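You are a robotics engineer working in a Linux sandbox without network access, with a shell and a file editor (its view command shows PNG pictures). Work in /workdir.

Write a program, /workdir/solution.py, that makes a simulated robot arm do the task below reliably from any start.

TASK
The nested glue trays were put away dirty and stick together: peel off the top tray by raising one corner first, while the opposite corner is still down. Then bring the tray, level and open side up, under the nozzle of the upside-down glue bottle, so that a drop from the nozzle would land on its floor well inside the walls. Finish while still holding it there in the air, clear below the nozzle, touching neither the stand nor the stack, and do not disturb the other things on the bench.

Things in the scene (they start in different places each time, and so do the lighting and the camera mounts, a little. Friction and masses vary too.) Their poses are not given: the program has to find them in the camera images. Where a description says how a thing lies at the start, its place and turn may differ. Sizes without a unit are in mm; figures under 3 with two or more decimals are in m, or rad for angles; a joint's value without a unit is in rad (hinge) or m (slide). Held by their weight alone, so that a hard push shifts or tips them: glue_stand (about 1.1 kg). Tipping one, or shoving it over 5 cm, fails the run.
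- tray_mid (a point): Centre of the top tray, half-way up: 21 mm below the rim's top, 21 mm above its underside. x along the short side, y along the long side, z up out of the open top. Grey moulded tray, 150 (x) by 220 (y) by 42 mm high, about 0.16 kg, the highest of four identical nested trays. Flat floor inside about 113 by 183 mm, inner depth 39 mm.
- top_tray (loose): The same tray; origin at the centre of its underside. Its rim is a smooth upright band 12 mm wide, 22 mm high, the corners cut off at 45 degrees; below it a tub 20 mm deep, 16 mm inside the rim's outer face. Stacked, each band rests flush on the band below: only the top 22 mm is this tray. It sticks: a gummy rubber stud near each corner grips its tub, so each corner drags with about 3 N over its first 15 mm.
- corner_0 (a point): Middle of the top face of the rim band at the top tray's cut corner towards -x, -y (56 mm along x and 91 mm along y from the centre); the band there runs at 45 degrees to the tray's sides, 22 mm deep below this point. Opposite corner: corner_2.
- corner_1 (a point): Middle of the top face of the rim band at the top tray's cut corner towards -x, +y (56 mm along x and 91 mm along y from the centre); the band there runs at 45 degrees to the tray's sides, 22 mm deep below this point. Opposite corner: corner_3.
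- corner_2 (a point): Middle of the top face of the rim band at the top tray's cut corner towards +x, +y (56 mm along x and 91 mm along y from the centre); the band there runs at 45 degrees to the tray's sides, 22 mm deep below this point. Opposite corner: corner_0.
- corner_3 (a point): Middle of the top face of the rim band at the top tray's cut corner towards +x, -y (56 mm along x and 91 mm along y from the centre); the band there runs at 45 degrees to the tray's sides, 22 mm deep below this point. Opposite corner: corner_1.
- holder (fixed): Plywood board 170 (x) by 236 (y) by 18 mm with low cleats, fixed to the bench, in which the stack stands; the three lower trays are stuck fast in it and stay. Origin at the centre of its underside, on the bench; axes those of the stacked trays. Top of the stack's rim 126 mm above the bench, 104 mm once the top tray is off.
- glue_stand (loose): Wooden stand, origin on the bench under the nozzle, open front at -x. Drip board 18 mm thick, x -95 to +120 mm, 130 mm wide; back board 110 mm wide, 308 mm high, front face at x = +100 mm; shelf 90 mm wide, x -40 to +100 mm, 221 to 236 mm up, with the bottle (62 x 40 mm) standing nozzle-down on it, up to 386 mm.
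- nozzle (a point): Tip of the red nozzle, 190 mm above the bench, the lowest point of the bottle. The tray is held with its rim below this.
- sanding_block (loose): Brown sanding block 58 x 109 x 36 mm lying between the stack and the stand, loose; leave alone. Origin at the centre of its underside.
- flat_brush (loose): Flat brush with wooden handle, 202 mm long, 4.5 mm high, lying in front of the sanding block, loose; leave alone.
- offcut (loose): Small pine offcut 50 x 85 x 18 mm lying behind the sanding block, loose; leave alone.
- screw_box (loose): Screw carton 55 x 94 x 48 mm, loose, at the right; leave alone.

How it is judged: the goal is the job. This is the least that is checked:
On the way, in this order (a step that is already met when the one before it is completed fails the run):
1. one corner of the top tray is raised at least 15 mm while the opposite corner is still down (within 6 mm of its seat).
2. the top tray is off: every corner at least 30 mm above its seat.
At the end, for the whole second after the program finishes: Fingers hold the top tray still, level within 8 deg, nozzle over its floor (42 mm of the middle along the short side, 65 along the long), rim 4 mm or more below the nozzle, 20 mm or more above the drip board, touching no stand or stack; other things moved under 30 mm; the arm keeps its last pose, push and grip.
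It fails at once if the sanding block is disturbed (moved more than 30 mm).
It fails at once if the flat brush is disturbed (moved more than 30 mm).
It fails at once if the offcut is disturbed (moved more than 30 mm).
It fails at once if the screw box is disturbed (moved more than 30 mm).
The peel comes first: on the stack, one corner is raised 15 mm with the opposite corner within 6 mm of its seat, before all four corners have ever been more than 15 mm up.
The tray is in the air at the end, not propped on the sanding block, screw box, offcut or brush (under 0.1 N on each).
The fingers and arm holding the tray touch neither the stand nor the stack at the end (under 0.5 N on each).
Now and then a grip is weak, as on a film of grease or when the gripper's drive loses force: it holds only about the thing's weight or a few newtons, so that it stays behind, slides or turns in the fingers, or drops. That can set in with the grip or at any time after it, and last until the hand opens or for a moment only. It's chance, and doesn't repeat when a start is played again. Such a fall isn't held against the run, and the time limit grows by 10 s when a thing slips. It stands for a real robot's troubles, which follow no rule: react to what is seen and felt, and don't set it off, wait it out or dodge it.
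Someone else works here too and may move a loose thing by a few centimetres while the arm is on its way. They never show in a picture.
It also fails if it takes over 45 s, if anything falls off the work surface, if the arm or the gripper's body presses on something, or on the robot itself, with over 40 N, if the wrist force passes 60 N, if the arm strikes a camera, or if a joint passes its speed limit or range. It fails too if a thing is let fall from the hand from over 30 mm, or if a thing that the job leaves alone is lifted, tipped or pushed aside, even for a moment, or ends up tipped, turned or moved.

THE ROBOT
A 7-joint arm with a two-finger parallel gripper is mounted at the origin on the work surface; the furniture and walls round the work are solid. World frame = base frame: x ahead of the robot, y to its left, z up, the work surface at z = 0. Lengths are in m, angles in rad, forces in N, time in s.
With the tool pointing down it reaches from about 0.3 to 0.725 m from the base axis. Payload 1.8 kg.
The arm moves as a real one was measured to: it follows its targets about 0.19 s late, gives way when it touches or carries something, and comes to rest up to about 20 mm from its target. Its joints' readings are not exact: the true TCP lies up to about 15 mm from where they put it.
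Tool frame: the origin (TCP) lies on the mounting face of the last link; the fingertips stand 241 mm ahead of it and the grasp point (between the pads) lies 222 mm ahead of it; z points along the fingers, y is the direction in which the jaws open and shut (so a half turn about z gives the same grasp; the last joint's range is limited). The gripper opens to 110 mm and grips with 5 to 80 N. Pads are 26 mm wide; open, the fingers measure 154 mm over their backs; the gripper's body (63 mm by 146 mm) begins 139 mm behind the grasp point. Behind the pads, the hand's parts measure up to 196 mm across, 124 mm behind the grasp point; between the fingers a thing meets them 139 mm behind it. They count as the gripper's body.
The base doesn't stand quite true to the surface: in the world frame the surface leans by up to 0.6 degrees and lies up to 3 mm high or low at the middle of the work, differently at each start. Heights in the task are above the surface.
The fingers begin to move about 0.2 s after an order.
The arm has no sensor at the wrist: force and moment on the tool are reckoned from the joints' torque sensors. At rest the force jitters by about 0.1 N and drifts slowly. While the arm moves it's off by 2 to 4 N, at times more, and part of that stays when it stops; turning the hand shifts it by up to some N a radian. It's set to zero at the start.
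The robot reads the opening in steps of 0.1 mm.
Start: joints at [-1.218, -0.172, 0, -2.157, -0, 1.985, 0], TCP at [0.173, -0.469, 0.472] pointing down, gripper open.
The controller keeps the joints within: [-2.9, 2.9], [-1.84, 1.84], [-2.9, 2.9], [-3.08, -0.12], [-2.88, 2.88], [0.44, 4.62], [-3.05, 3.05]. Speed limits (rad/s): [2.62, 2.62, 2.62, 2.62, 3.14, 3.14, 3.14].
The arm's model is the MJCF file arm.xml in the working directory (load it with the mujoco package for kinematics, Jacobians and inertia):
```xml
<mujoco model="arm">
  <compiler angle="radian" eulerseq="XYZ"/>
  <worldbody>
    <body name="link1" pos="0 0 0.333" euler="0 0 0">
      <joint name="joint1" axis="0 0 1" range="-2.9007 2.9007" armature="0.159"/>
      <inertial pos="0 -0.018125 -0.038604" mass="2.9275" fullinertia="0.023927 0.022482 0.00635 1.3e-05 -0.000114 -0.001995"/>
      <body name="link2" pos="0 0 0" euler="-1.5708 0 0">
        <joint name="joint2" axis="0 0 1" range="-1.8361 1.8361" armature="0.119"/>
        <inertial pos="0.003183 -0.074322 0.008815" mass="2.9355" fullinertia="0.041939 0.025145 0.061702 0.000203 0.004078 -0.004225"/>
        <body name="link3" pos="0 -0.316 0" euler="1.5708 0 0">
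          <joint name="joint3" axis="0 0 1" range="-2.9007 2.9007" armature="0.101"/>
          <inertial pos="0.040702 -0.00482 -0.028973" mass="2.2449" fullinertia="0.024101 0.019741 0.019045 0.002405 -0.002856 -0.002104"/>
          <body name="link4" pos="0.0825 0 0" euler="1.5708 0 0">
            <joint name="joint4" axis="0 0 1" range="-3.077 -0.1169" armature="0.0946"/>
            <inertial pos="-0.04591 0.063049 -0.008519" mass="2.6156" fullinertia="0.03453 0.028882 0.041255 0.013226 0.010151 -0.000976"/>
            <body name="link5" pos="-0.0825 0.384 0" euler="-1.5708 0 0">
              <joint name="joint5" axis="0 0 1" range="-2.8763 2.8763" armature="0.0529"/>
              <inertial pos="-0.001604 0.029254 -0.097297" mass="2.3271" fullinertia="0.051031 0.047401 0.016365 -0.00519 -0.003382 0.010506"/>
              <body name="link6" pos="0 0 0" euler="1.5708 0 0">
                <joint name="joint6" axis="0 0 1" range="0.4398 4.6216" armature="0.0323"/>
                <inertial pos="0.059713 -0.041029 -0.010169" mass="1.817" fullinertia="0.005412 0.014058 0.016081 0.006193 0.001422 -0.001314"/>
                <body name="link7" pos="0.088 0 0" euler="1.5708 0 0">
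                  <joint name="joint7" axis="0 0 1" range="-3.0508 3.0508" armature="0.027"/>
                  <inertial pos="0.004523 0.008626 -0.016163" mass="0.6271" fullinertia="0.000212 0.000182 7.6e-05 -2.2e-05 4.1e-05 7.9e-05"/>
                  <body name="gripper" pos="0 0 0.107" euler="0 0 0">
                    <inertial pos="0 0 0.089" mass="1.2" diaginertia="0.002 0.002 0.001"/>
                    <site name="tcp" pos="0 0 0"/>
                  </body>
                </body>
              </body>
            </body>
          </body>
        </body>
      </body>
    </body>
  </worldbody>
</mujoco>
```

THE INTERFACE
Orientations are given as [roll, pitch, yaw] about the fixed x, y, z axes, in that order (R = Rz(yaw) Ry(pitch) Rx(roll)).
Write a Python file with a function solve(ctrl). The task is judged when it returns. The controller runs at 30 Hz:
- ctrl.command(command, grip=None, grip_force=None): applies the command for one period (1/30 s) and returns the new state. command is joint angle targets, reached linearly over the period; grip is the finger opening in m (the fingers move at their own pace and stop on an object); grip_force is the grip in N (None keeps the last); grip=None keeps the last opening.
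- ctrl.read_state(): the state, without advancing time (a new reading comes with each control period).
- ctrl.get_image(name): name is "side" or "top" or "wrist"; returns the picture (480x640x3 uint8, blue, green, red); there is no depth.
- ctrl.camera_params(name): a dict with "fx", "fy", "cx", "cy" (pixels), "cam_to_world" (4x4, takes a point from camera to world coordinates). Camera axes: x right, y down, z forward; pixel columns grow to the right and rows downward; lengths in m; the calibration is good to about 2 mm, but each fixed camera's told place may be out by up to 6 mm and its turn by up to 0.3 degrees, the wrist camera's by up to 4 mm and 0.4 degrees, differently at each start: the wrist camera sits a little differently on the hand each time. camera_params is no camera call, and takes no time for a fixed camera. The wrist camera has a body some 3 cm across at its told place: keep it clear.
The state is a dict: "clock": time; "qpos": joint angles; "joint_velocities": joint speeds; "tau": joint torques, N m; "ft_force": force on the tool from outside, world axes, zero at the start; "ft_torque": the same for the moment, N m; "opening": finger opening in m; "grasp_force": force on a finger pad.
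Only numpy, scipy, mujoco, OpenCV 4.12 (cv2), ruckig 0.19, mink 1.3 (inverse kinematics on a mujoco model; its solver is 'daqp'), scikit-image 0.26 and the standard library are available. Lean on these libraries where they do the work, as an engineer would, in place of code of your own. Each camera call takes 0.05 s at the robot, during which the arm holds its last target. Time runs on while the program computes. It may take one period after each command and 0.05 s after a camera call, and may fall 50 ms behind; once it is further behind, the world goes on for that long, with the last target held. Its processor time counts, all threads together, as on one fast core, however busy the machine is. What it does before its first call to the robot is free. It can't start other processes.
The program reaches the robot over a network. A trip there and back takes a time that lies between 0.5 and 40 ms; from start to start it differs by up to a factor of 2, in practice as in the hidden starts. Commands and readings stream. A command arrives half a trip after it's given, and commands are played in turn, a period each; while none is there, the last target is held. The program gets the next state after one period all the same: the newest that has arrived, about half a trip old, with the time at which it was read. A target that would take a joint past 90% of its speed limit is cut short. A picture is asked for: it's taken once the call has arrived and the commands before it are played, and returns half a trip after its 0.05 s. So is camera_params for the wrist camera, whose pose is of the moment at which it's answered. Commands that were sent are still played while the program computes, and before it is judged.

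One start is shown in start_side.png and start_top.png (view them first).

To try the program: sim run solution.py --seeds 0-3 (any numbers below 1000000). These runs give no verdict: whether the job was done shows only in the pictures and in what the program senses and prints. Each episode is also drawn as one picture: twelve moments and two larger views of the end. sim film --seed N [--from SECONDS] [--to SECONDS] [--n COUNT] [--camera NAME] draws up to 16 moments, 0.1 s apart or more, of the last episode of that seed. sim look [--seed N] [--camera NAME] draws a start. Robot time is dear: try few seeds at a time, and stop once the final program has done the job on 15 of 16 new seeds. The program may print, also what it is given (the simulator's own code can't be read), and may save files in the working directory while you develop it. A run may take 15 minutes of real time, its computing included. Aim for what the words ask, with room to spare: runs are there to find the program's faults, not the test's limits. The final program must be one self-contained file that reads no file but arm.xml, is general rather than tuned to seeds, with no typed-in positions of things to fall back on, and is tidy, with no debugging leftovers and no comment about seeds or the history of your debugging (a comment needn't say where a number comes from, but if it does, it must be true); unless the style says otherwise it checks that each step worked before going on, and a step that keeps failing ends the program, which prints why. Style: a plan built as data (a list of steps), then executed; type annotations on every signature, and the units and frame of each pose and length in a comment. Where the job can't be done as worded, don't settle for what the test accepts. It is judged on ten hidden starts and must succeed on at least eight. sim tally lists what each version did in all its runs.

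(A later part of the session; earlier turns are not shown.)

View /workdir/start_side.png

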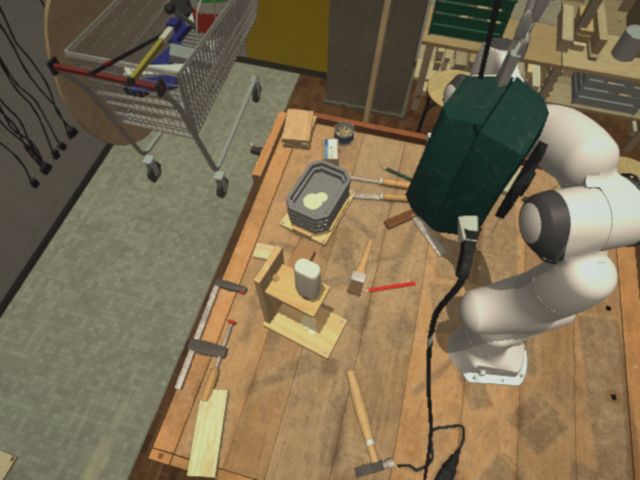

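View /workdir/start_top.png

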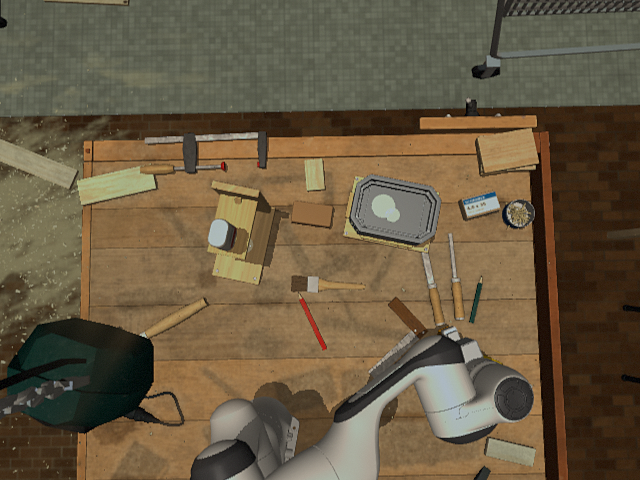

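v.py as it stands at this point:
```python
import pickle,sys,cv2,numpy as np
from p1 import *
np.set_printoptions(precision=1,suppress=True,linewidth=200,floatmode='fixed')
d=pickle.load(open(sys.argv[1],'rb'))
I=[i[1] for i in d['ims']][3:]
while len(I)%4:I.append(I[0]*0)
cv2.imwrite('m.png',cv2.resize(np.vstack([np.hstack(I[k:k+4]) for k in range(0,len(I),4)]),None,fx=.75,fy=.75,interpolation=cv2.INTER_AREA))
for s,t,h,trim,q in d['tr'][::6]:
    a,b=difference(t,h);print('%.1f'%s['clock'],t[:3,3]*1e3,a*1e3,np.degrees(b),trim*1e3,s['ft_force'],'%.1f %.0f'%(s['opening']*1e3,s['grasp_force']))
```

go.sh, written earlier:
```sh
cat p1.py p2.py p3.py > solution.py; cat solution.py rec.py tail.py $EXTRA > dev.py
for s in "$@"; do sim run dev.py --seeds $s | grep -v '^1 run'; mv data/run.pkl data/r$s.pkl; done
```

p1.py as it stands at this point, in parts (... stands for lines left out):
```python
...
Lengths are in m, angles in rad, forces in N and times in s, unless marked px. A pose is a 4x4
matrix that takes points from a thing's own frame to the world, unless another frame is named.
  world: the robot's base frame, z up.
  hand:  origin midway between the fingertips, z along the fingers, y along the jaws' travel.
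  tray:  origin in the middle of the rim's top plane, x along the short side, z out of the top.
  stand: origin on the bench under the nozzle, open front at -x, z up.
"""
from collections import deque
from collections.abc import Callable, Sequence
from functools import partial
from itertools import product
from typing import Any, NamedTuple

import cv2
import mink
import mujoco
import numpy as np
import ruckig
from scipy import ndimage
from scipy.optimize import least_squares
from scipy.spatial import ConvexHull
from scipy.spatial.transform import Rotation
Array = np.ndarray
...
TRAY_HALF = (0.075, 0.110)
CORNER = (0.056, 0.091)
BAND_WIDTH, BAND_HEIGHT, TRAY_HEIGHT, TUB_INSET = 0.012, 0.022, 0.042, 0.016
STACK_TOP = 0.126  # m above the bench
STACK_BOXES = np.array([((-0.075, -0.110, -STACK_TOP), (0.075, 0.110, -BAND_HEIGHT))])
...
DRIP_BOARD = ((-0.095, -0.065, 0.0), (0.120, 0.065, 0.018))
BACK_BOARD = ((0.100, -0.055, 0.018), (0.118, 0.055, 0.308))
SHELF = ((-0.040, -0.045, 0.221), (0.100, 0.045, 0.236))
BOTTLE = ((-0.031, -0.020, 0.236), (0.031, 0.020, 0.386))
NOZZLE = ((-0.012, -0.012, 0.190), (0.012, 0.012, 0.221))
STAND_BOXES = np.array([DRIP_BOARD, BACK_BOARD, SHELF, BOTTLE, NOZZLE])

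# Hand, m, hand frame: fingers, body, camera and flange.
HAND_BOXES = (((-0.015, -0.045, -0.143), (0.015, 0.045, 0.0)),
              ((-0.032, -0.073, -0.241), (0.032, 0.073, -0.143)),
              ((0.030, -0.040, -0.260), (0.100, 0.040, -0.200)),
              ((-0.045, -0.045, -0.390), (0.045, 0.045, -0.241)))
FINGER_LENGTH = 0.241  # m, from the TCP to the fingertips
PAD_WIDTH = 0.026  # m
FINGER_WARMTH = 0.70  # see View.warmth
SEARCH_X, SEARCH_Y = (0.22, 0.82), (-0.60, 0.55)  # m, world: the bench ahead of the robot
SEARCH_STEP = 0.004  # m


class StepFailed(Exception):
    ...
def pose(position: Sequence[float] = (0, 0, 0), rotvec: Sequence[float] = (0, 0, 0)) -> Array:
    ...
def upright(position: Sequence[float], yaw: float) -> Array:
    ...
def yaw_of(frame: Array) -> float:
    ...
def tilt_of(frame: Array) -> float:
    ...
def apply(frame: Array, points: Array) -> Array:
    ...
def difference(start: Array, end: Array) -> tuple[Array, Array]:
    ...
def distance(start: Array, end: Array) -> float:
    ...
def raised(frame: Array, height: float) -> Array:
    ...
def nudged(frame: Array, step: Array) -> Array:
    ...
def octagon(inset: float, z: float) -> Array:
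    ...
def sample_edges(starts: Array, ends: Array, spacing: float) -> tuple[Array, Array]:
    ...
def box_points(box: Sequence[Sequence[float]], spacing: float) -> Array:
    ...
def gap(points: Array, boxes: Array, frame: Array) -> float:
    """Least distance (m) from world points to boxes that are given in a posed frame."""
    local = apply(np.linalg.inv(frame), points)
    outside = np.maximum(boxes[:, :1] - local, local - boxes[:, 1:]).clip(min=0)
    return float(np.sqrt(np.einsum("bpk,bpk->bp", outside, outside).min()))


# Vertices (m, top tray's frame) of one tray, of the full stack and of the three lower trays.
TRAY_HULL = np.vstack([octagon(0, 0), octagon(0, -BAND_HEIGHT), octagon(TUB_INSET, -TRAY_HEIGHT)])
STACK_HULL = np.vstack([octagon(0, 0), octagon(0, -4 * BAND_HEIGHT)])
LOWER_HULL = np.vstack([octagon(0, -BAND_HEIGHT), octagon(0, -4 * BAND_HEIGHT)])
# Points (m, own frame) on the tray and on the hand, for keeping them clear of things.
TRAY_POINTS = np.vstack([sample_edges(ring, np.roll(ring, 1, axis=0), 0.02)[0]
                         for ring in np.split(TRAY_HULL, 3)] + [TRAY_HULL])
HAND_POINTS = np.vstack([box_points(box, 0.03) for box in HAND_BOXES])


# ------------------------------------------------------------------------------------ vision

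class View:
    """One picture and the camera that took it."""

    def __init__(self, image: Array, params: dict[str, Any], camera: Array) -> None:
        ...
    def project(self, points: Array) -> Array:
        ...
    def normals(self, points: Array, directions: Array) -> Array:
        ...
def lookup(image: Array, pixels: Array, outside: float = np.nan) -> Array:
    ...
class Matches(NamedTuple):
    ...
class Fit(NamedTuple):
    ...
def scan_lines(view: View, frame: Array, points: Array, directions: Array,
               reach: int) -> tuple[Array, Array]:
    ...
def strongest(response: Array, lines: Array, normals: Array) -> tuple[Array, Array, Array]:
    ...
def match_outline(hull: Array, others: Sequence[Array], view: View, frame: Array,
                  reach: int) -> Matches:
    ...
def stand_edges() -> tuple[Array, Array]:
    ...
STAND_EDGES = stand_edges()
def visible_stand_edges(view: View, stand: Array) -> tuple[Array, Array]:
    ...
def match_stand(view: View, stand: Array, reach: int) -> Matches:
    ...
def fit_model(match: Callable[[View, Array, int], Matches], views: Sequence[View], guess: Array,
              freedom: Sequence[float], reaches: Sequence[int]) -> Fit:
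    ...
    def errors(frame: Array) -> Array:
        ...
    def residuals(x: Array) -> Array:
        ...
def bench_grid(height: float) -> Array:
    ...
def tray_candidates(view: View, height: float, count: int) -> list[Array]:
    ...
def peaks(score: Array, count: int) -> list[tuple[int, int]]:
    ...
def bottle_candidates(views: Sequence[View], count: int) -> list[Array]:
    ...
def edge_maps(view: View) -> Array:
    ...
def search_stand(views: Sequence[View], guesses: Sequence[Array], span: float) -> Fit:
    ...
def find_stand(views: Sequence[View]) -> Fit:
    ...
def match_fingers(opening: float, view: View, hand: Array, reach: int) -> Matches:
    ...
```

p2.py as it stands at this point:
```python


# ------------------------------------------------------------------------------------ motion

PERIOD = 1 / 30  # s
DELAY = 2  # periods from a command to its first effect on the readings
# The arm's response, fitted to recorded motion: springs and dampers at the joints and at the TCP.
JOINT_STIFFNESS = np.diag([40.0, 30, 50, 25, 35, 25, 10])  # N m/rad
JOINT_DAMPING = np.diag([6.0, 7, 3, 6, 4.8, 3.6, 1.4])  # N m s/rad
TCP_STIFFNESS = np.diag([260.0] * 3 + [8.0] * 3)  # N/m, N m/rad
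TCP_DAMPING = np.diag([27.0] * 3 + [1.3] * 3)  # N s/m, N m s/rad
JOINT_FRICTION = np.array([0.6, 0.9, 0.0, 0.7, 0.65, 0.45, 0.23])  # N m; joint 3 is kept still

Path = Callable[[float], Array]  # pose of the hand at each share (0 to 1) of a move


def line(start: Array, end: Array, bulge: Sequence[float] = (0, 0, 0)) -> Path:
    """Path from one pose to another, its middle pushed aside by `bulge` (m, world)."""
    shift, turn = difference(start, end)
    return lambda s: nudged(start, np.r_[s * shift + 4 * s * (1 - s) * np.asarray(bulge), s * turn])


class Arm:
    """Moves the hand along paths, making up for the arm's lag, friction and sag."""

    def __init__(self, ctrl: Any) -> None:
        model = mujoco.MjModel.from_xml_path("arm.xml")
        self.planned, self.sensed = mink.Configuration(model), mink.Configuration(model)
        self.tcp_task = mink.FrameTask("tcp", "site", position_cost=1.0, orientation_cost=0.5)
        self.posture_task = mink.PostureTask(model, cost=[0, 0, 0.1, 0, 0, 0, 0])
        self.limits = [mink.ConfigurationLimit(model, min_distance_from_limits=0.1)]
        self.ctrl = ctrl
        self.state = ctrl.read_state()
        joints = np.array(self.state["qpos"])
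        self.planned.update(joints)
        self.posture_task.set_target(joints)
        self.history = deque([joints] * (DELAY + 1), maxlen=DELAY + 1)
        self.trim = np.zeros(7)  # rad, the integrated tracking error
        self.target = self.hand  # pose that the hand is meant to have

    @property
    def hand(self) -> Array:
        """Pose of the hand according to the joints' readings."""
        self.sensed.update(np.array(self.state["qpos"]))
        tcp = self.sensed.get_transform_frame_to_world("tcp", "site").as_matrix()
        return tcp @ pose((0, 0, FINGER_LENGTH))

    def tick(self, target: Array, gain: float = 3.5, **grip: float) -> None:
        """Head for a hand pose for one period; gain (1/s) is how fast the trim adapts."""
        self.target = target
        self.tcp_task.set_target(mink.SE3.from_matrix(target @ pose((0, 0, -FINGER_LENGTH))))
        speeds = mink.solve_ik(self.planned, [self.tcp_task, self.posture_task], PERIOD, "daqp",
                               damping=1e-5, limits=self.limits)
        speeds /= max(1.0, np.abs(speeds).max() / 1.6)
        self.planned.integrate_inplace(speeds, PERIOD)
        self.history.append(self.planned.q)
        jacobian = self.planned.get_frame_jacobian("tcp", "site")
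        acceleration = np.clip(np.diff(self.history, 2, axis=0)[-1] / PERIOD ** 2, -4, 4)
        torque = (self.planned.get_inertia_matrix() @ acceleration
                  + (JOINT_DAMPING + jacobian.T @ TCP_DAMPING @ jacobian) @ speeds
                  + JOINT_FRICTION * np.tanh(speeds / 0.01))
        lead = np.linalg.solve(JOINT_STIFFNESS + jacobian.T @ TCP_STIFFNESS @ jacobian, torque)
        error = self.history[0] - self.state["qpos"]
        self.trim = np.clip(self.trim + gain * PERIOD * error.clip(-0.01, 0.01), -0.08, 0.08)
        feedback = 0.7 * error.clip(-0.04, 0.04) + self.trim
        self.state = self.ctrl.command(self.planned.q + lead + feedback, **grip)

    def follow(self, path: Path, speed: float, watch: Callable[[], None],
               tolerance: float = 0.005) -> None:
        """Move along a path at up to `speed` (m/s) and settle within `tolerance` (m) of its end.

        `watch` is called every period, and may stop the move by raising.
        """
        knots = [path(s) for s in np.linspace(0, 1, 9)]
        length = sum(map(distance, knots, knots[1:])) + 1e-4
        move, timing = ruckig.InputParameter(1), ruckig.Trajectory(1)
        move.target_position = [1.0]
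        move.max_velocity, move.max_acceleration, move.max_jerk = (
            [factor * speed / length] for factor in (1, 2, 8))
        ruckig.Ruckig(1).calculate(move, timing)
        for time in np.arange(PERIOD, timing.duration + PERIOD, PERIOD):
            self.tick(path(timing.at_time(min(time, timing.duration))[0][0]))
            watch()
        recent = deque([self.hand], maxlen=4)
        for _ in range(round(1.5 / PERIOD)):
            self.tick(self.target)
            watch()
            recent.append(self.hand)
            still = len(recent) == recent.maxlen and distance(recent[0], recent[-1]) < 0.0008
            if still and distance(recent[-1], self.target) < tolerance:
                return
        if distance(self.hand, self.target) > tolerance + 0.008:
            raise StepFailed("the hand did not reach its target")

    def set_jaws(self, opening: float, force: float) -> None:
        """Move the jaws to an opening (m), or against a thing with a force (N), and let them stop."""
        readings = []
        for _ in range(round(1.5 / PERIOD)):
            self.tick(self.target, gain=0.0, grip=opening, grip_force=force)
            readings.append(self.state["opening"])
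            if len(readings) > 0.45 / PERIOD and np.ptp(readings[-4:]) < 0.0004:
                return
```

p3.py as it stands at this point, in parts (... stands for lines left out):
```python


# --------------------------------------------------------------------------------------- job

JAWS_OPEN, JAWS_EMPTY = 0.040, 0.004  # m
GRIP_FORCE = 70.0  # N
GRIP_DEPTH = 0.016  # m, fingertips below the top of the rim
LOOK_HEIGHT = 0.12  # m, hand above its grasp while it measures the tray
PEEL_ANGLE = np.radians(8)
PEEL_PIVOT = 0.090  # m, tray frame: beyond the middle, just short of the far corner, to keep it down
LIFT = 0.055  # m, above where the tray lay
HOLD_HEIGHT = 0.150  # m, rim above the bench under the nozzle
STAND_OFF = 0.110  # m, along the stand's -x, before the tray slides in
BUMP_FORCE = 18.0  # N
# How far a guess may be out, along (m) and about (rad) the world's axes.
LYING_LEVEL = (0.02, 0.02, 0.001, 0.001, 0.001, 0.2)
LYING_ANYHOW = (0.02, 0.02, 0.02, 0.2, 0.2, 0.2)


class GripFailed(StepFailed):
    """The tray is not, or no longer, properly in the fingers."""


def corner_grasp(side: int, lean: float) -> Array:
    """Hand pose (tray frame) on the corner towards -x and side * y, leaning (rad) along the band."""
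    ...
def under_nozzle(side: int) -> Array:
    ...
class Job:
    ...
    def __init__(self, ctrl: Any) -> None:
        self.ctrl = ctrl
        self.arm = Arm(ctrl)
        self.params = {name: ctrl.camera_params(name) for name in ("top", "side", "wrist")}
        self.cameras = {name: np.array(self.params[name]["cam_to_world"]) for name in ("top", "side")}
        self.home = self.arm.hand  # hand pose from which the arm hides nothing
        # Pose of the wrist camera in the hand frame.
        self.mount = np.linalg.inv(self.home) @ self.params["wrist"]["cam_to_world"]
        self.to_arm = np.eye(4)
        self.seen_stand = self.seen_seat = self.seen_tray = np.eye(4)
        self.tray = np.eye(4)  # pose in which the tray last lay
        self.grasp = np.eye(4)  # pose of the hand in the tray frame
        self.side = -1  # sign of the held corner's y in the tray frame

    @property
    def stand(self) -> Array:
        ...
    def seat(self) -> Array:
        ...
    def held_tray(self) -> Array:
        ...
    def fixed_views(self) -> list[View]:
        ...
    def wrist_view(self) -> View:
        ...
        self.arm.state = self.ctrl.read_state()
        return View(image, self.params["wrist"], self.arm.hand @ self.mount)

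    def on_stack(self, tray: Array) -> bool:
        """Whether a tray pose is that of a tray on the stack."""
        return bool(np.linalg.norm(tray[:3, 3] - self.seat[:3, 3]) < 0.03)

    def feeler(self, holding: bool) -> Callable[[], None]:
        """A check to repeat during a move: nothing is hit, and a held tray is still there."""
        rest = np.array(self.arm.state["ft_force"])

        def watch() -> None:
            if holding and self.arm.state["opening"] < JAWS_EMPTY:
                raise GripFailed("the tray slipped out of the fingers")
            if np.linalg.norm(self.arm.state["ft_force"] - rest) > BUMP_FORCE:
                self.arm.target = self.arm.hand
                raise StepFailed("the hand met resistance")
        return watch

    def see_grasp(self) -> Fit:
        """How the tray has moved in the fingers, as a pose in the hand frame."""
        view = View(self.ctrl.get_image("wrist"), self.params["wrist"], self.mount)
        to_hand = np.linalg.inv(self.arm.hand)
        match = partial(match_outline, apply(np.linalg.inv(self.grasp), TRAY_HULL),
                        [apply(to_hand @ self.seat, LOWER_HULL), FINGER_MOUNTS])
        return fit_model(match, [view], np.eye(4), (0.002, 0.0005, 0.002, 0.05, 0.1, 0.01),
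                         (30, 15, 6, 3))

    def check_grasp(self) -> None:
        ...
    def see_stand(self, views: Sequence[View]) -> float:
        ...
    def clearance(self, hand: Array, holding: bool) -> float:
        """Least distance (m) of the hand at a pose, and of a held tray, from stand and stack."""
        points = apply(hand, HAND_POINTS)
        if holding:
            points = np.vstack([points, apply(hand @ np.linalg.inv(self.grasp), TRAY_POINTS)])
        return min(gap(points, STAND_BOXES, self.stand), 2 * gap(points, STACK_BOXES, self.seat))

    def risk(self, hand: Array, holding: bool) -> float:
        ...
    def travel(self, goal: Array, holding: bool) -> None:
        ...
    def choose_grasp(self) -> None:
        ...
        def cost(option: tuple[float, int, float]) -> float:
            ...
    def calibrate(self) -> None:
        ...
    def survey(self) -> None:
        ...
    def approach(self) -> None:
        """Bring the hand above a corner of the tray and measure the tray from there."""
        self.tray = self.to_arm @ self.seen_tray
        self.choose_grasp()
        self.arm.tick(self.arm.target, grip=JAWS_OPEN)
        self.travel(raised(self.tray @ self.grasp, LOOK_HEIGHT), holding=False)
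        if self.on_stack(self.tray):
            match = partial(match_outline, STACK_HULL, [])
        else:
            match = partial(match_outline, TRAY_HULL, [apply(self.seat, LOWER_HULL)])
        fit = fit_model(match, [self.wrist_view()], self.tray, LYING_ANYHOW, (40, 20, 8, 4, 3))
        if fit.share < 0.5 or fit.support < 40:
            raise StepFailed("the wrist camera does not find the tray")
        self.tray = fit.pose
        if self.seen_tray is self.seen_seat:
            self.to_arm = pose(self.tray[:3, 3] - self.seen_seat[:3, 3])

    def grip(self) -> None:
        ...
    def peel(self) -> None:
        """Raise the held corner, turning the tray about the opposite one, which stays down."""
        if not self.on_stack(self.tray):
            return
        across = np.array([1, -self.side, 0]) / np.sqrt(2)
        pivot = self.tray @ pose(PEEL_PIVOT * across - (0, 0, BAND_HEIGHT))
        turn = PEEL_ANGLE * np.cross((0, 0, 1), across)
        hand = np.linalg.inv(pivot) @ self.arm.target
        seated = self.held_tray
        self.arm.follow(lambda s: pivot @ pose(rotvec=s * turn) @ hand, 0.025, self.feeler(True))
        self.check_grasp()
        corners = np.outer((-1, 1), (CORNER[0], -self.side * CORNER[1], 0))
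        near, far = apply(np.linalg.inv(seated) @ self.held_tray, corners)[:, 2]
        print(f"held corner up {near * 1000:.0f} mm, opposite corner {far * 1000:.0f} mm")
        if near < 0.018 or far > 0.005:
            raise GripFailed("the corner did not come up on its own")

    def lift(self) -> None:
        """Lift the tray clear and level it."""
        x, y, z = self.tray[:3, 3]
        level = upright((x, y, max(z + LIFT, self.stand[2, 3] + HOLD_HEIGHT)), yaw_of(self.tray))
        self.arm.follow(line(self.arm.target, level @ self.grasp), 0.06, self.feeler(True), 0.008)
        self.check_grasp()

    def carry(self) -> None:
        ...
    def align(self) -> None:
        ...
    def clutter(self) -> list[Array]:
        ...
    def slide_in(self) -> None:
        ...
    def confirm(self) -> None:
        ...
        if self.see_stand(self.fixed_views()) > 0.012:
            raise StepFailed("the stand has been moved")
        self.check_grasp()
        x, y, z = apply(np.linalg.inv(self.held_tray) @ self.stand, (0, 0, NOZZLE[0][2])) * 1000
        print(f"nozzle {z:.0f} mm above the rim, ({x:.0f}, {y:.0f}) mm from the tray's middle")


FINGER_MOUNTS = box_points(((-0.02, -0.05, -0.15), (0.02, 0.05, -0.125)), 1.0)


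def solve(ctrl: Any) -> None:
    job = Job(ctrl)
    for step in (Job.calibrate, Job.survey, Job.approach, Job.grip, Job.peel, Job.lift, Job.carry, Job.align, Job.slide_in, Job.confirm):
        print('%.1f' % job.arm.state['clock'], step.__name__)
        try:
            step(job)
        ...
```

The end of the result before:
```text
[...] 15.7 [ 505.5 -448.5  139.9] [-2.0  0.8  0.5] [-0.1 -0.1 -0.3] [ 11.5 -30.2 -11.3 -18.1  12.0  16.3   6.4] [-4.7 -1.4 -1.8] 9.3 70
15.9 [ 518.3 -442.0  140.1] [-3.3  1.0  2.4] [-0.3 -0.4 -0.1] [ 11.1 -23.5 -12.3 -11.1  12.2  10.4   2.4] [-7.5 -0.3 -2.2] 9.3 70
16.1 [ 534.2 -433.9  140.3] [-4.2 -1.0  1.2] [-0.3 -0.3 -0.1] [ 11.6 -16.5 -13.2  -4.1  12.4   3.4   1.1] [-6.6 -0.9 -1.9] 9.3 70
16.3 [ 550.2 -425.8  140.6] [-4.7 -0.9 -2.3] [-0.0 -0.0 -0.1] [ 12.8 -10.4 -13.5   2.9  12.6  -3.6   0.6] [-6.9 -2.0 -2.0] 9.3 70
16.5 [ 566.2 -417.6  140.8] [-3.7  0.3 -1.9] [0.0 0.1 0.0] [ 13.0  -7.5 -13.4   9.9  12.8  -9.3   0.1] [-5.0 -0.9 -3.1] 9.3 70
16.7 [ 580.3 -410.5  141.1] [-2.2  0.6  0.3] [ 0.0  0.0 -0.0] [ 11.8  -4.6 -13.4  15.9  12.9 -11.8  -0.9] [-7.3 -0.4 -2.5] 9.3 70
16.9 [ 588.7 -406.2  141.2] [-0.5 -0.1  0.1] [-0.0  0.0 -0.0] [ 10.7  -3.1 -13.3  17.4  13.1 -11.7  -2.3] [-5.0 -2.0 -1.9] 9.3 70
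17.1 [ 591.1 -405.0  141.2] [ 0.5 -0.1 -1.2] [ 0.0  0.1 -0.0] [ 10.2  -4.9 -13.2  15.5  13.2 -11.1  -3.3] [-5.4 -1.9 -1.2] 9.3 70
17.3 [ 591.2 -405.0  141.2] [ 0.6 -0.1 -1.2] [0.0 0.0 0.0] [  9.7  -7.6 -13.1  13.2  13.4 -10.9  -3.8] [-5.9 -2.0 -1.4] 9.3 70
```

```bash
cd /workdir; python v.py data/r2.pkl | cut -c1-170 | sed -n '27,$p'; sim film --seed 2 --from 6 --to 9.5 --n 12 --camera wrist; cp $(ls -t pics/* | head -1) w.png
```

View /workdir/pics/film_11_0.png

View /workdir/w.png

```text
6.1 [ 517.6 -474.8  112.4] [1.1 2.5 0.8] [ 0.3 -0.1 -0.0] [-11.1  -6.6  11.8   4.1  -6.5   2.3   3.3] [0.7 3.5 0.7] 10.2 22
6.3 [ 517.6 -474.8  112.4] [1.5 1.9 0.8] [ 0.2 -0.2  0.1] [-10.8  -6.3  10.9   4.0  -7.1   2.7   3.4] [1.3 0.9 1.1] 8.2 70
6.5 [ 517.6 -474.7  112.8] [1.5 1.8 0.4] [ 0.3 -0.2  0.1] [-9.6 -5.6  8.0  3.7 -9.1  3.8  4.1] [1.7 0.6 0.8] 9.1 38
6.7 [ 517.7 -474.6  114.7] [ 1.4  1.6 -1.4] [ 0.4 -0.3 -0.0] [ -7.3  -5.6   4.8   3.4 -12.2   4.2   5.2] [1.9 1.2 0.3] 9.1 38
6.9 [ 517.8 -474.4  118.0] [ 1.5  1.2 -4.2] [ 0.3 -0.2  0.0] [ -5.2  -8.0   1.2   3.1 -13.5   2.8   4.6] [ 2.0  1.8 -2.0] 9.1 38
7.1 [ 518.0 -474.0  121.8] [ 1.3  0.8 -4.8] [ 0.3 -0.2  0.0] [ -3.1 -12.9  -2.4   3.0 -13.7  -0.8   3.7] [ 1.1  1.4 -2.2] 8.7 38
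7.3 [ 518.2 -473.6  125.7] [1.1 0.7 0.9] [ 0.2 -0.3  0.0] [ -0.6 -14.9  -6.0   3.3 -14.0  -3.4   2.9] [ 0.7  1.8 -1.3] 5.1 38
7.7 [ 518.3 -473.5  126.3] [-5.9 -5.7  8.1] [-1.2  0.7 -0.4] [-0.9 -9.4 -7.7  4.0 -9.3  0.8 -2.0] [ 0.6 -0.4 -0.7] 0.5 0
8.1 [ 518.3 -473.5  126.3] [-7.0 -4.4  0.3] [-0.4  0.8 -0.4] [ 0.4 -5.1 -6.0  4.7 -2.3  6.8 -8.5] [-1.1 -0.6  3.7] 0.5 1
8.5 [ 518.3 -473.5  126.3] [-6.2 -4.1  0.5] [-0.4  0.8 -0.2] [  2.4  -4.3  -4.3   5.3   4.7  11.8 -13.5] [-2.3 -1.3  2.9] 0.5 2
8.7 [ 518.3 -473.5  126.3] [-6.0 -4.1  0.5] [-0.4  0.7 -0.1] [  3.7  -3.4  -2.6   5.7  11.7  16.2 -16.4] [-3.0 -1.5  2.7] 0.5 2
9.1 [ 518.3 -473.5  126.3] [-5.5 -3.8  0.5] [-0.4  0.7 -0.0] [  5.0  -2.5  -0.8   6.1  18.7  20.1 -18.2] [-3.5 -2.0  2.8] 0.5 2
picture: /workdir/pics/part_0_2.png
```

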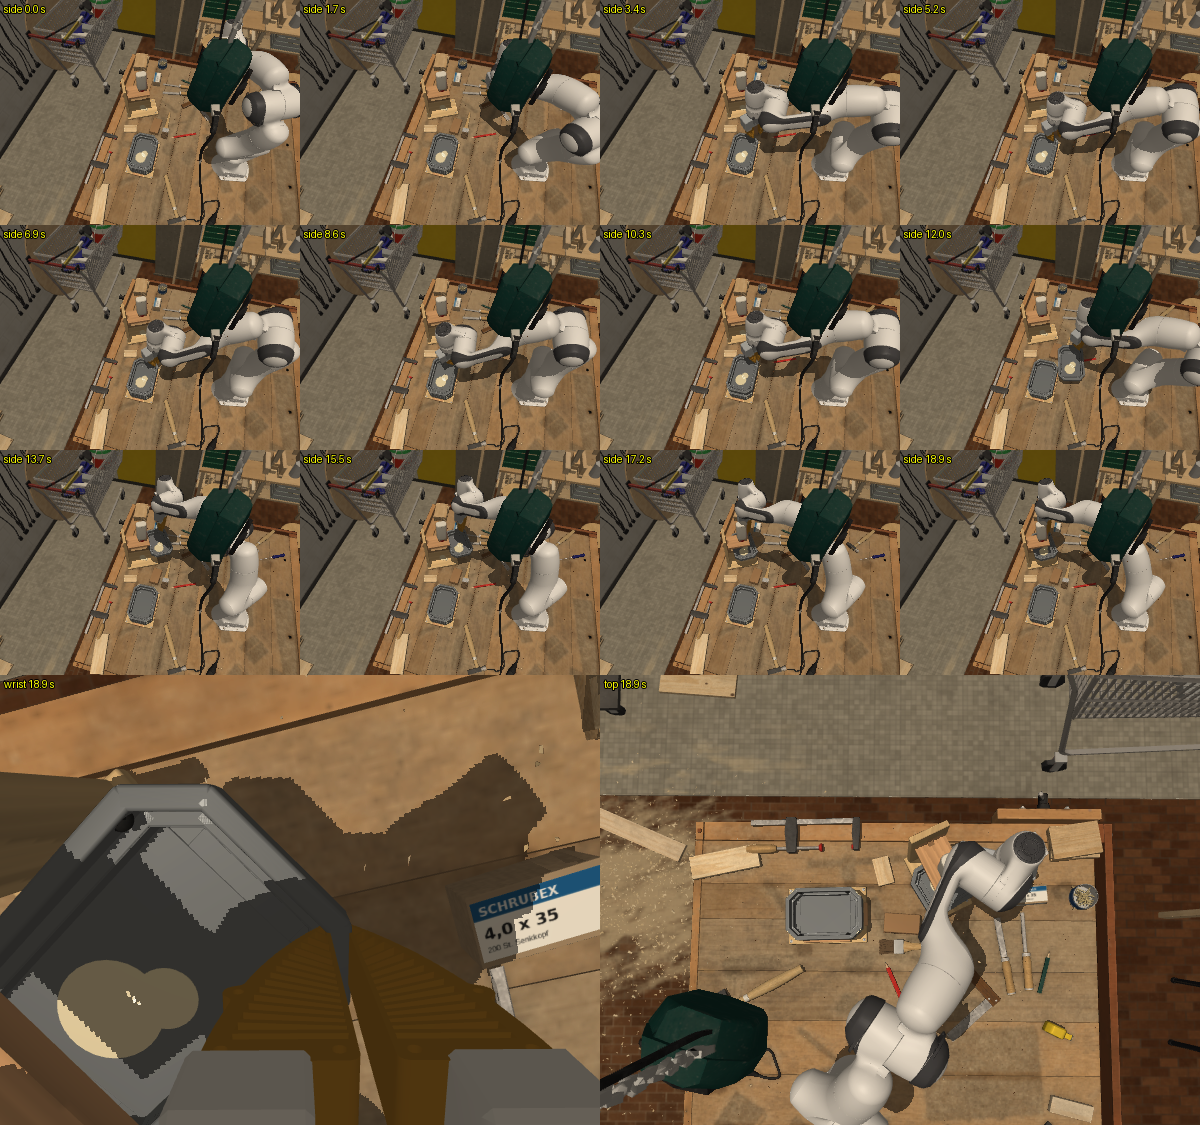

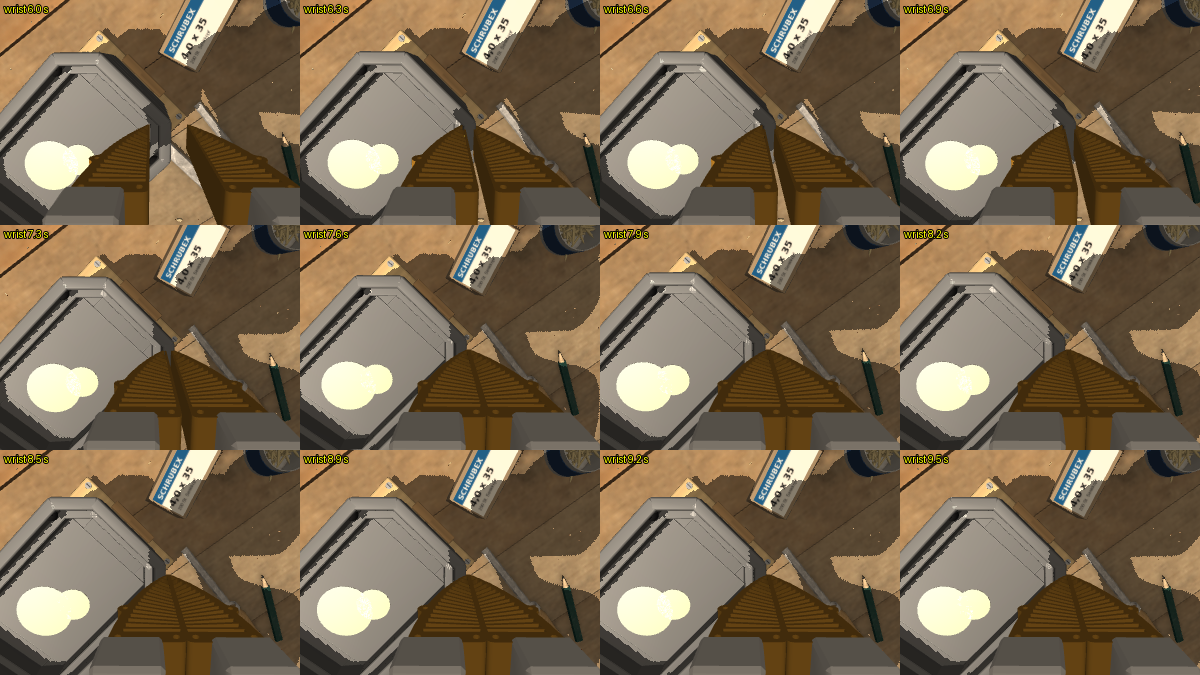

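```bash
cd /workdir; python - <<'E'
def rep(s,a,b):
    assert s.count(a)==1,a
    return s.replace(a,b)
def cut(s,a,b,n): return s[:s.index(a)]+n+(s[s.index(b):] if b else '')
s=open('p1.py').read()
s=rep(s,'FINGER_LENGTH =','''FINGER_MOUNTS = ((-0.020, -0.050, -0.150), (0.020, 0.050, -0.125))  # grey, like the tray
WRIST = (0, 0, -0.348)  # m, hand frame: on the last joint's axis, level with the joint before it
# Wrist and forearm, m, from WRIST with x pointing away from the base and z up.
ARM_BOXES = (((-0.150, -0.060, -0.055), (0.050, 0.125, 0.0)),
             ((-0.300, -0.050, -0.010), (-0.150, 0.120, 0.020)))
FINGER_LENGTH =''')
s=rep(s,'''for box in HAND_BOXES])
''','''for box in HAND_BOXES])
ARM_POINTS = np.vstack([box_points(box, 0.04) for box in ARM_BOXES])
''')
s=rep(s,"on the tray and on the hand,","on the tray, the hand and the arm,")
open('p1.py','w').write(s)

s=open('p2.py').read()
s=rep(s,'''    def set_jaws''','''    def halt(self) -> None:
        """Come to rest after a move that was cut short."""
        for _ in range(6):
            self.tick(self.target, gain=0.0)

    def set_jaws''')
s=rep(s,"tolerance: float = 0.005","tolerance: float = 0.008")
open('p2.py','w').write(s)

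s=open('p3.py').read()
s=rep(s,"LOWER_HULL), FINGER_MOUNTS]","LOWER_HULL), box_points(FINGER_MOUNTS, 1.0)]")
s=rep(s,'''        points = apply(hand, HAND_POINTS)
''','''        wrist = apply(hand, WRIST)
        points = np.vstack([apply(hand, HAND_POINTS),
                            apply(upright(wrist, np.arctan2(wrist[1], wrist[0])), ARM_POINTS)])
''')
s=rep(s,'''        self.side = -1  # sign of the held corner's y in the tray frame
''','''        self.side = -1  # sign of the held corner's y in the tray frame
        self.touched = False  # whether the fingers have closed on the tray yet
        self.lost = False  # whether the tray may be somewhere other than where it last lay
''')
s=cut(s,"    def feeler","    def see_grasp",'''    def feeler(self, holding: bool, limit: float = BUMP_FORCE) -> Callable[[], None]:
        """A check to repeat during a move: no push beyond `limit` (N), and no change of grip."""
        force, opening = np.array(self.arm.state["ft_force"]), self.arm.state["opening"]

        def watch() -> None:
            if holding and self.arm.state["opening"] < JAWS_EMPTY:
                raise GripFailed("the tray slipped out of the fingers")
            if holding and abs(self.arm.state["opening"] - opening) > JAWS_STEADY:
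                raise StepFailed("the grip gave way")
            if np.linalg.norm(self.arm.state["ft_force"] - force) > limit:
                self.arm.target = self.arm.hand
                raise StepFailed("the hand met resistance")
        return watch

    def see_tray(self, freedom: Sequence[float], reaches: Sequence[int]) -> None:
        """Refine the lying tray's pose with the wrist camera; the arguments are fit_model's."""
        view = self.wrist_view()
        models = [(TRAY_HULL, [apply(self.seat, LOWER_HULL)])] if self.touched else []
        if self.on_stack(self.tray):
            models.append((STACK_HULL, []))
        fit = max((fit_model(partial(match_outline, *model), [view], self.tray, freedom, reaches)
                   for model in models), key=lambda f: f.support)
        if fit.share < 0.4 or fit.support < 30:
            raise StepFailed("the wrist camera does not find the tray")
        self.tray = fit.pose

''')
s=rep(s,"GRIP_FORCE = 70.0","JAWS_STEADY = 0.0007  # m, the most that the opening varies in a sound grip\nGRIP_FORCE = 70.0")
s=rep(s,"LYING_ANYHOW = (0.02, 0.02, 0.02, 0.2, 0.2, 0.2)\n","LYING_ANYHOW = (0.02, 0.02, 0.02, 0.2, 0.2, 0.2)\nJUST_SEEN = (0.005, 0.005, 0.001, 0.001, 0.001, 0.005)\n")
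s=cut(s,"        if self.on_stack(self.tray):\n            match =","    def peel",'''        self.lost = True
        self.see_tray(LYING_ANYHOW, (40, 20, 8, 4, 3))
        if not self.touched:
            self.to_arm = pose(self.tray[:3, 3] - self.seen_seat[:3, 3])
        if self.on_stack(self.tray) and self.tray[2, 3] < self.seat[2, 3] - BAND_HEIGHT / 2:
            raise StepFailed("the top tray is no longer on the stack")
        if self.tray[2, 3] - self.stand[2, 3] < 0.7 * TRAY_HEIGHT or tilt_of(self.tray) > 0.7:
            raise StepFailed("the tray does not lie open side up")
        self.lost = False

    def grip(self) -> None:
        """Straddle the band at the corner and close on it."""
        if self.clearance(self.tray @ self.grasp, holding=False) < 0.004:
            raise StepFailed("there is no room for the hand at the tray")
        self.arm.follow(line(self.arm.target, self.tray @ raised(self.grasp, 0.030)), 0.15,
                        self.feeler(False), 0.004)
        for _ in range(3):
            self.see_tray(JUST_SEEN, (15, 6, 3))
            if distance(self.arm.hand, self.tray @ self.grasp) < 0.003:
                break
            self.arm.follow(line(self.arm.target, self.tray @ self.grasp), 0.05,
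                            self.feeler(False, 12.0), 0.002)
        self.arm.set_jaws(0.0, GRIP_FORCE)
        self.touched = True
        if not JAWS_EMPTY < self.arm.state["opening"] < BAND_WIDTH + 0.003:
            raise GripFailed("the fingers did not close on the band")

''')
s=rep(s,"0.025, self.feeler(True))","0.025,\n                        self.feeler(True), 0.005)")
s=rep(s,"0.06, self.feeler(True), 0.008)","0.06, self.feeler(True))")
s=cut(s,"\n\nFINGER_MOUNTS = box",None,'''
    def back_out(self) -> None:
        """If the tray is under the nozzle, take it straight back out of the stand's open front."""
        x, y, _ = apply(np.linalg.inv(self.stand), self.held_tray[:3, 3])
        if x > -STAND_OFF and abs(y) < TRAY_HALF[1]:
            goal = pose(-(x + STAND_OFF) * self.stand[:3, 0]) @ self.arm.target
            self.arm.follow(line(self.arm.target, goal), 0.12, self.feeler(False, 1.5 * BUMP_FORCE))

    def let_go(self) -> None:
        """Set the tray down if it is still in the fingers, open them and raise the hand."""
        away = np.linalg.norm((self.held_tray - self.tray)[:2, 3]) > 0.03
        self.lost = self.lost or away
        if JAWS_EMPTY < self.arm.state["opening"] < JAWS_OPEN - 0.005:
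            place = self.tray
            if away:
                self.back_out()
                x, y, _ = self.held_tray[:3, 3]
                place = upright((x, y, self.stand[2, 3] + TRAY_HEIGHT), yaw_of(self.held_tray))
            with suppress(StepFailed):  # resistance means that the tray is down
                self.arm.follow(line(self.arm.target, raised(place @ self.grasp, 0.003)), 0.07,
                                self.feeler(False, 9.0))
        self.arm.set_jaws(JAWS_OPEN, GRIP_FORCE)
        rise = np.clip(self.seat[2, 3] + 0.06 - self.arm.target[2, 3], 0.03, 0.15)
        self.arm.follow(line(self.arm.target, raised(self.arm.target, rise)), 0.15,
                        self.feeler(False, 1.5 * BUMP_FORCE), 0.015)

    def find_tray(self) -> None:
        """Expect the tray where it lay; if it is lost, clear the view and search the bench."""
        self.seen_tray = np.linalg.inv(self.to_arm) @ self.tray
        if not self.lost:
            return
        self.travel(self.home, holding=False)
        views = self.fixed_views()
        self.see_stand(views)
        match = partial(match_outline, TRAY_HULL, self.clutter())
        fit = max((fit_model(match, views, raised(guess, height), LYING_ANYHOW, (10, 6, 4, 3))
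                   for guess in tray_candidates(views[0], TRAY_HEIGHT, 4) for height in (0.0, 0.04)),
                  key=lambda f: f.support)
        # A tray that has dropped back into the stack has no outline of its own.
        self.seen_tray = fit.pose if fit.support > 70 and fit.share > 0.5 else self.seen_seat


# -------------------------------------------------------------------------------------- plan

class Step(NamedTuple):
    """One step of the plan, which raises StepFailed unless it has worked."""
    name: str
    action: Callable[[Job], None]
    remedy: str  # the entry of REMEDIES to go on with if it fails


SURVEY = [Step("calibrate the wrist camera", Job.calibrate, "start over"),
          Step("survey the bench", Job.survey, "start over")]
PICK = [Step("approach the tray", Job.approach, "grip again"),
        Step("grip a corner", Job.grip, "grip again"),
        Step("peel the corner up", Job.peel, "grip again"),
        Step("lift the tray", Job.lift, "grip again")]
DELIVER = [Step("carry the tray to the stand", Job.carry, "deliver again"),
           Step("line up with the nozzle", Job.align, "deliver again"),
           Step("slide under the nozzle", Job.slide_in, "deliver again"),
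           Step("confirm the hold", Job.confirm, "deliver again")]
PLAN = SURVEY + PICK + DELIVER
REMEDIES = {
    "start over": PLAN,
    "grip again": [Step("let go", Job.let_go, "grip again"),
                   Step("find the tray", Job.find_tray, "grip again")] + PICK + DELIVER,
    "deliver again": [Step("check the grip", Job.check_grasp, "grip again"),
                      Step("back out", Job.back_out, "deliver again")] + DELIVER,
}
MOST_FAILURES = 4  # of any one step


def solve(ctrl: Any) -> None:
    """Execute the plan, changing to a step's remedy when it fails."""
    job, steps, failures = Job(ctrl), deque(PLAN), Counter()
    while steps:
        step = steps.popleft()
        print(f"{ctrl.read_state()['clock']:4.1f} s  {step.name}")
        try:
            step.action(job)
        except StepFailed as failure:
            job.arm.halt()
            failures[step.name] += 1
            if failures[step.name] == MOST_FAILURES:
                print(f"giving up, unable to {step.name}: {failure}")
                return
            remedy = "grip again" if isinstance(failure, GripFailed) else step.remedy
            print(f"{failure}: {remedy}")
            steps = deque(REMEDIES[remedy])
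    print("done: holding the tray under the nozzle")
''')
open('p3.py','w').write(s)
s=open('p1.py').read()
s=rep(s,"from collections import deque","from collections import Counter, deque")
s=rep(s,"from functools","from contextlib import suppress\nfrom functools")
open('p1.py','w').write(s)
E
bash go.sh 2 3 4 5 6 7
```

```text
seed 2: ran (30.75 s, 0.71 s of it while the program computed)
  peaks (forces smoothed over 0.04 s; joint_speed as a share of its limit): {'wrist_N': 6.24, 'joint_speed': 0.41}; upsets: ['glue_stand was moved 19 mm at 22.8 s']
  printed:
     0.0 s  calibrate the wrist camera
     0.1 s  survey the bench
     0.7 s  approach the tray
     2.7 s  grip a corner
     6.2 s  peel the corner up
    the grip gave way: grip again
     6.5 s  let go
     9.1 s  find the tray
     9.1 s  approach the tray
    10.6 s  grip a corner
    14.2 s  peel the corner up
          [see_grasp] d [ 0.2 -0.4 -1. ] [ 0.2  0.3 -0.1] 31 1.0 
    held corner up 29 mm, opposite corner -1 mm
    16.5 s  lift the tray
          [see_grasp] d [ 0.5 -0.2 -0.2] [-1.6 -0.6  0. ] 33 1.0 
    18.2 s  carry the tray to the stand
          [see_stand] d [ 0.1  0.1 -0.5] [ 0.1 -0.   0.3] 312 0.78 
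          [see_grasp] d [0.7 0.  0.9] [-1.6  0.5  0.2] 48 0.94 
    21.2 s  line up with the nozzle
          [see_stand] d [-0.4 -0.  -0.1] [0.1 0.  0.2] 292 0.73 
          [align] d [ -7.8 -10.4  -1.5] [ 1.5 -0.4  0.6] 222 0.8 
    21.4 s  slide under the nozzle
    23.6 s  confirm the hold
          [see_stand] d [-1.5 -2.6  0.1] [0. 0. 0.] 137 0.34 
    the stand has been moved: deliver again
    24.2 s  check the grip
          [see_grasp] d [0.8 0.  0.7] [-1.9  0.5  0.2] 51 1.0 
    24.2 s  back out
    25.9 s  carry the tray to the stand
          [see_stand] d [-0.2  0.5 -0.3] [ 0.   0.  -0.1] 291 0.72 
          [see_grasp] d [0.7 0.  0.9] [-1.7  0.3  0.2] 46 0.9 
    26.9 s  line up with the nozzle
          [see_stand] d [-0.1  0.5 -0.1] [ 0.   0.  -0.3] 292 0.73 
          [align] d [-0.5  0.1 -0.7] [ 1.2  0.4 -0.1] 201 0.75 
    27.1 s  slide under the nozzle
    29.2 s  confirm the hold
          [see_stand] d [-0.  -0.2 -0. ] [0. 0. 0.] 286 0.71 
          [see_grasp] d [ 0.8 -0.   0.4] [-2.   0.7  0.2] 50 0.98 
    nozzle 41 mm above the rim, (9, 24) mm from the tray's middle
    done: holding the tray under the nozzle
seed 2 drawn, picture: /workdir/pics/film_13_2.png
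seed 3: ran (32.92 s, 0.79 s of it while the program computed)
  peaks (forces smoothed over 0.04 s; joint_speed as a share of its limit): {'wrist_N': 7.0, 'joint_speed': 0.47}; upsets: ['glue_stand was moved 25 mm at 27.7 s']
  printed:
     0.0 s  calibrate the wrist camera
     0.1 s  survey the bench
     0.7 s  approach the tray
     2.5 s  grip a corner
     6.1 s  peel the corner up
    the grip gave way: grip again
     6.4 s  let go
     9.0 s  find the tray
     9.0 s  approach the tray
    10.4 s  grip a corner
    14.0 s  peel the corner up
    the grip gave way: grip again
    14.3 s  let go
    16.9 s  find the tray
    16.9 s  approach the tray
    18.3 s  grip a corner
    21.9 s  peel the corner up
          [see_grasp] d [ 0.2 -0.7 -1.6] [ 1.   0.7 -0. ] 31 1.0 
    held corner up 28 mm, opposite corner -1 mm
    24.2 s  lift the tray
          [see_grasp] d [ 0.6 -0.3 -0. ] [-2.1 -0.1  0. ] 33 0.97 
    26.0 s  carry the tray to the stand
          [see_stand] d [ 0.4 -0.1 -0.7] [-0.  -0.1  0.1] 335 0.84 
          [see_grasp] d [ 0.7 -0.   1.1] [-1.8  1.2  0.2] 50 0.98 
    28.9 s  line up with the nozzle
          [see_stand] d [1.4 8.5 0.2] [-0.  -0.  -1.4] 177 0.44 
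          [align] d [-10.7  -8.7  -7.5] [1.1 1.9 0.1] 204 0.79 
    29.4 s  slide under the nozzle
    31.4 s  confirm the hold
          [see_stand] d [ 0.9  0.3 -0.2] [ 0.  -0.  -0.4] 303 0.76 
          [see_grasp] d [ 0.8 -0.   0.5] [-2.2  1.3  0.2] 50 0.98 
    nozzle 40 mm above the rim, (10, 25) mm from the tray's middle
    done: holding the tray under the nozzle
seed 3 drawn, picture: /workdir/pics/film_14_3.png
seed 4: ran (24.78 s, 0.45 s of it while the program computed)
  peaks (forces smoothed over 0.04 s; joint_speed as a share of its limit): {'wrist_N': 7.1, 'joint_speed': 0.35}
  printed:
     0.0 s  calibrate the wrist camera
     0.1 s  survey the bench
     0.8 s  approach the tray
     3.2 s  grip a corner
     6.8 s  peel the corner up
    the grip gave way: grip again
     7.0 s  let go
     9.6 s  find the tray
     9.6 s  approach the tray
    11.1 s  grip a corner
    14.8 s  peel the corner up
          [see_grasp] d [-0.5 -0.4 -0.6] [0.9 1.2 0.2] 23 1.0 
    held corner up 27 mm, opposite corner -2 mm
    17.1 s  lift the tray
          [see_grasp] d [-0.7 -0.3  0.5] [-1.8 -0.1 -0. ] 25 0.96 
    18.7 s  carry the tray to the stand
          [see_stand] d [ 0.2 -0.1 -0.9] [-0.   0.   0.3] 339 0.76 
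          [see_grasp] d [-0.6 -0.2  0.8] [-1.9  0.8  0. ] 51 0.98 
    21.1 s  line up with the nozzle
          [see_stand] d [-0.2 -0.3 -0.2] [-0.   0.   0.1] 342 0.77 
          [align] d [ 5.3  0.8 -0.6] [ 3.3  1.2 -0.1] 212 0.78 
    21.2 s  slide under the nozzle
    23.2 s  confirm the hold
          [see_stand] d [-0.2  0.1  0. ] [-0.  0. -0.] 338 0.76 
          [see_grasp] d [-0.7 -0.2  0.9] [-1.7  0.9  0.1] 50 0.98 
    nozzle 41 mm above the rim, (8, 25) mm from the tray's middle
    done: holding the tray under the nozzle
seed 4 drawn, picture: /workdir/pics/film_15_4.png
seed 5: ran (16.47 s, 0.37 s of it while the program computed)
  peaks (forces smoothed over 0.04 s; joint_speed as a share of its limit): {'wrist_N': 4.67, 'joint_speed': 0.28}
  printed:
     0.0 s  calibrate the wrist camera
     0.1 s  survey the bench
     0.7 s  approach the tray
     2.5 s  grip a corner
     6.1 s  peel the corner up
          [see_grasp] d [-0.5 -0.3 -0.3] [ 0.2 -0.1  0.1] 28 0.97 
    held corner up 29 mm, opposite corner -0 mm
     8.4 s  lift the tray
          [see_grasp] d [-0.3 -0.3  0. ] [-0.7  0.3  0.2] 26 1.0 
    10.0 s  carry the tray to the stand
          [see_stand] d [ 0.3  0.1 -1. ] [ 0.1 -0.  -0. ] 330 0.82 
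          [see_grasp] d [-0.2 -0.2  0.7] [-0.3  0.7  0.2] 49 0.96 
    12.7 s  line up with the nozzle
          [see_stand] d [-0.3 -0.1 -0.5] [0.1 0.  0.3] 294 0.73 
          [align] d [-6.8 -8.9 -3.9] [0.1 0.6 0.3] 224 0.81 
    12.8 s  slide under the nozzle
    15.0 s  confirm the hold
          [see_stand] d [-0.  -0.1 -0.4] [ 0.  0. -0.] 297 0.74 
          [see_grasp] d [-0.1 -0.2  0.5] [-0.4  0.9  0.1] 50 0.98 
    nozzle 40 mm above the rim, (9, 24) mm from the tray's middle
    done: holding the tray under the nozzle
seed 5 drawn, picture: /workdir/pics/film_16_5.png
seed 6: ran (25.32 s, 0.33 s of it while the program computed)
  peaks (forces smoothed over 0.04 s; joint_speed as a share of its limit): {'wrist_N': 7.33, 'joint_speed': 0.38}
  printed:
     0.0 s  calibrate the wrist camera
     0.1 s  survey the bench
     0.7 s  approach the tray
     3.4 s  grip a corner
     7.0 s  peel the corner up
    the grip gave way: grip again
     7.3 s  let go
     9.9 s  find the tray
     9.9 s  approach the tray
    11.4 s  grip a corner
    15.0 s  peel the corner up
          [see_grasp] d [-0.6 -0.3 -0.5] [1.  1.6 0.2] 22 1.0 
    held corner up 27 mm, opposite corner -2 mm
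    17.4 s  lift the tray
          [see_grasp] d [-0.7 -0.1  0.6] [-1.9  0.  -0.1] 26 1.0 
    18.9 s  carry the tray to the stand
          [see_stand] d [ 0.  -0.3  0.1] [-0.  0.  1.] 324 0.76 
          [see_grasp] d [-0.7 -0.1  0.8] [-2.   0.6 -0.1] 51 1.0 
    21.7 s  line up with the nozzle
          [see_stand] d [-0.1  0.4  0.2] [-0.   0.  -0.2] 319 0.75 
          [align] d [ 8.4  1.8 -0.9] [1.7 0.3 0.3] 210 0.8 
    21.8 s  slide under the nozzle
    23.8 s  confirm the hold
          [see_stand] d [-0.1  0.6  0.3] [ 0.   0.  -0.2] 312 0.73 
          [see_grasp] d [-0.7 -0.1  0.8] [-1.9  0.8 -0. ] 51 1.0 
    nozzle 42 mm above the rim, (9, 26) mm from the tray's middle
    done: holding the tray under the nozzle
seed 6 drawn, picture: /workdir/pics/film_17_6.png
seed 7: ran (16.87 s, 0.52 s of it while the program computed)
  peaks (forces smoothed over 0.04 s; joint_speed as a share of its limit): {'wrist_N': 6.98, 'joint_speed': 0.26}
  printed:
     0.0 s  calibrate the wrist camera
     0.1 s  survey the bench
     0.9 s  approach the tray
     2.8 s  grip a corner
     6.5 s  peel the corner up
          [see_grasp] d [ 0.4 -0.3 -1.2] [-1.4 -2.   0.2] 29 0.97 
    held corner up 28 mm, opposite corner -1 mm
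     8.8 s  lift the tray
          [see_grasp] d [ 0.4 -0.3 -1.4] [-1.1 -2.1  0.1] 32 1.0 
    10.3 s  carry the tray to the stand
          [see_stand] d [ 0.3  0.2 -0.7] [ 0.1 -0.   0.1] 346 0.84 
          [see_grasp] d [ 0.6 -0.2 -0.8] [-0.7 -1.7  0.1] 51 1.0 
    13.0 s  line up with the nozzle
          [see_stand] d [-0.4 -0.3 -0. ] [ 0. -0.  0.] 319 0.77 
          [align] d [-8.2 -7.2 -1.5] [1.5 1.3 0.2] 169 0.64 
    13.1 s  slide under the nozzle
    15.3 s  confirm the hold
          [see_stand] d [ 0.3 -0.3  0. ] [ 0.  -0.   0.1] 283 0.69 
          [see_grasp] d [ 0.7 -0.2 -0.8] [-0.8 -1.4  0.1] 51 1.0 
    nozzle 40 mm above the rim, (9, 24) mm from the tray's middle
    done: holding the tray under the nozzle
seed 7 drawn, picture: /workdir/pics/film_18_7.png
```

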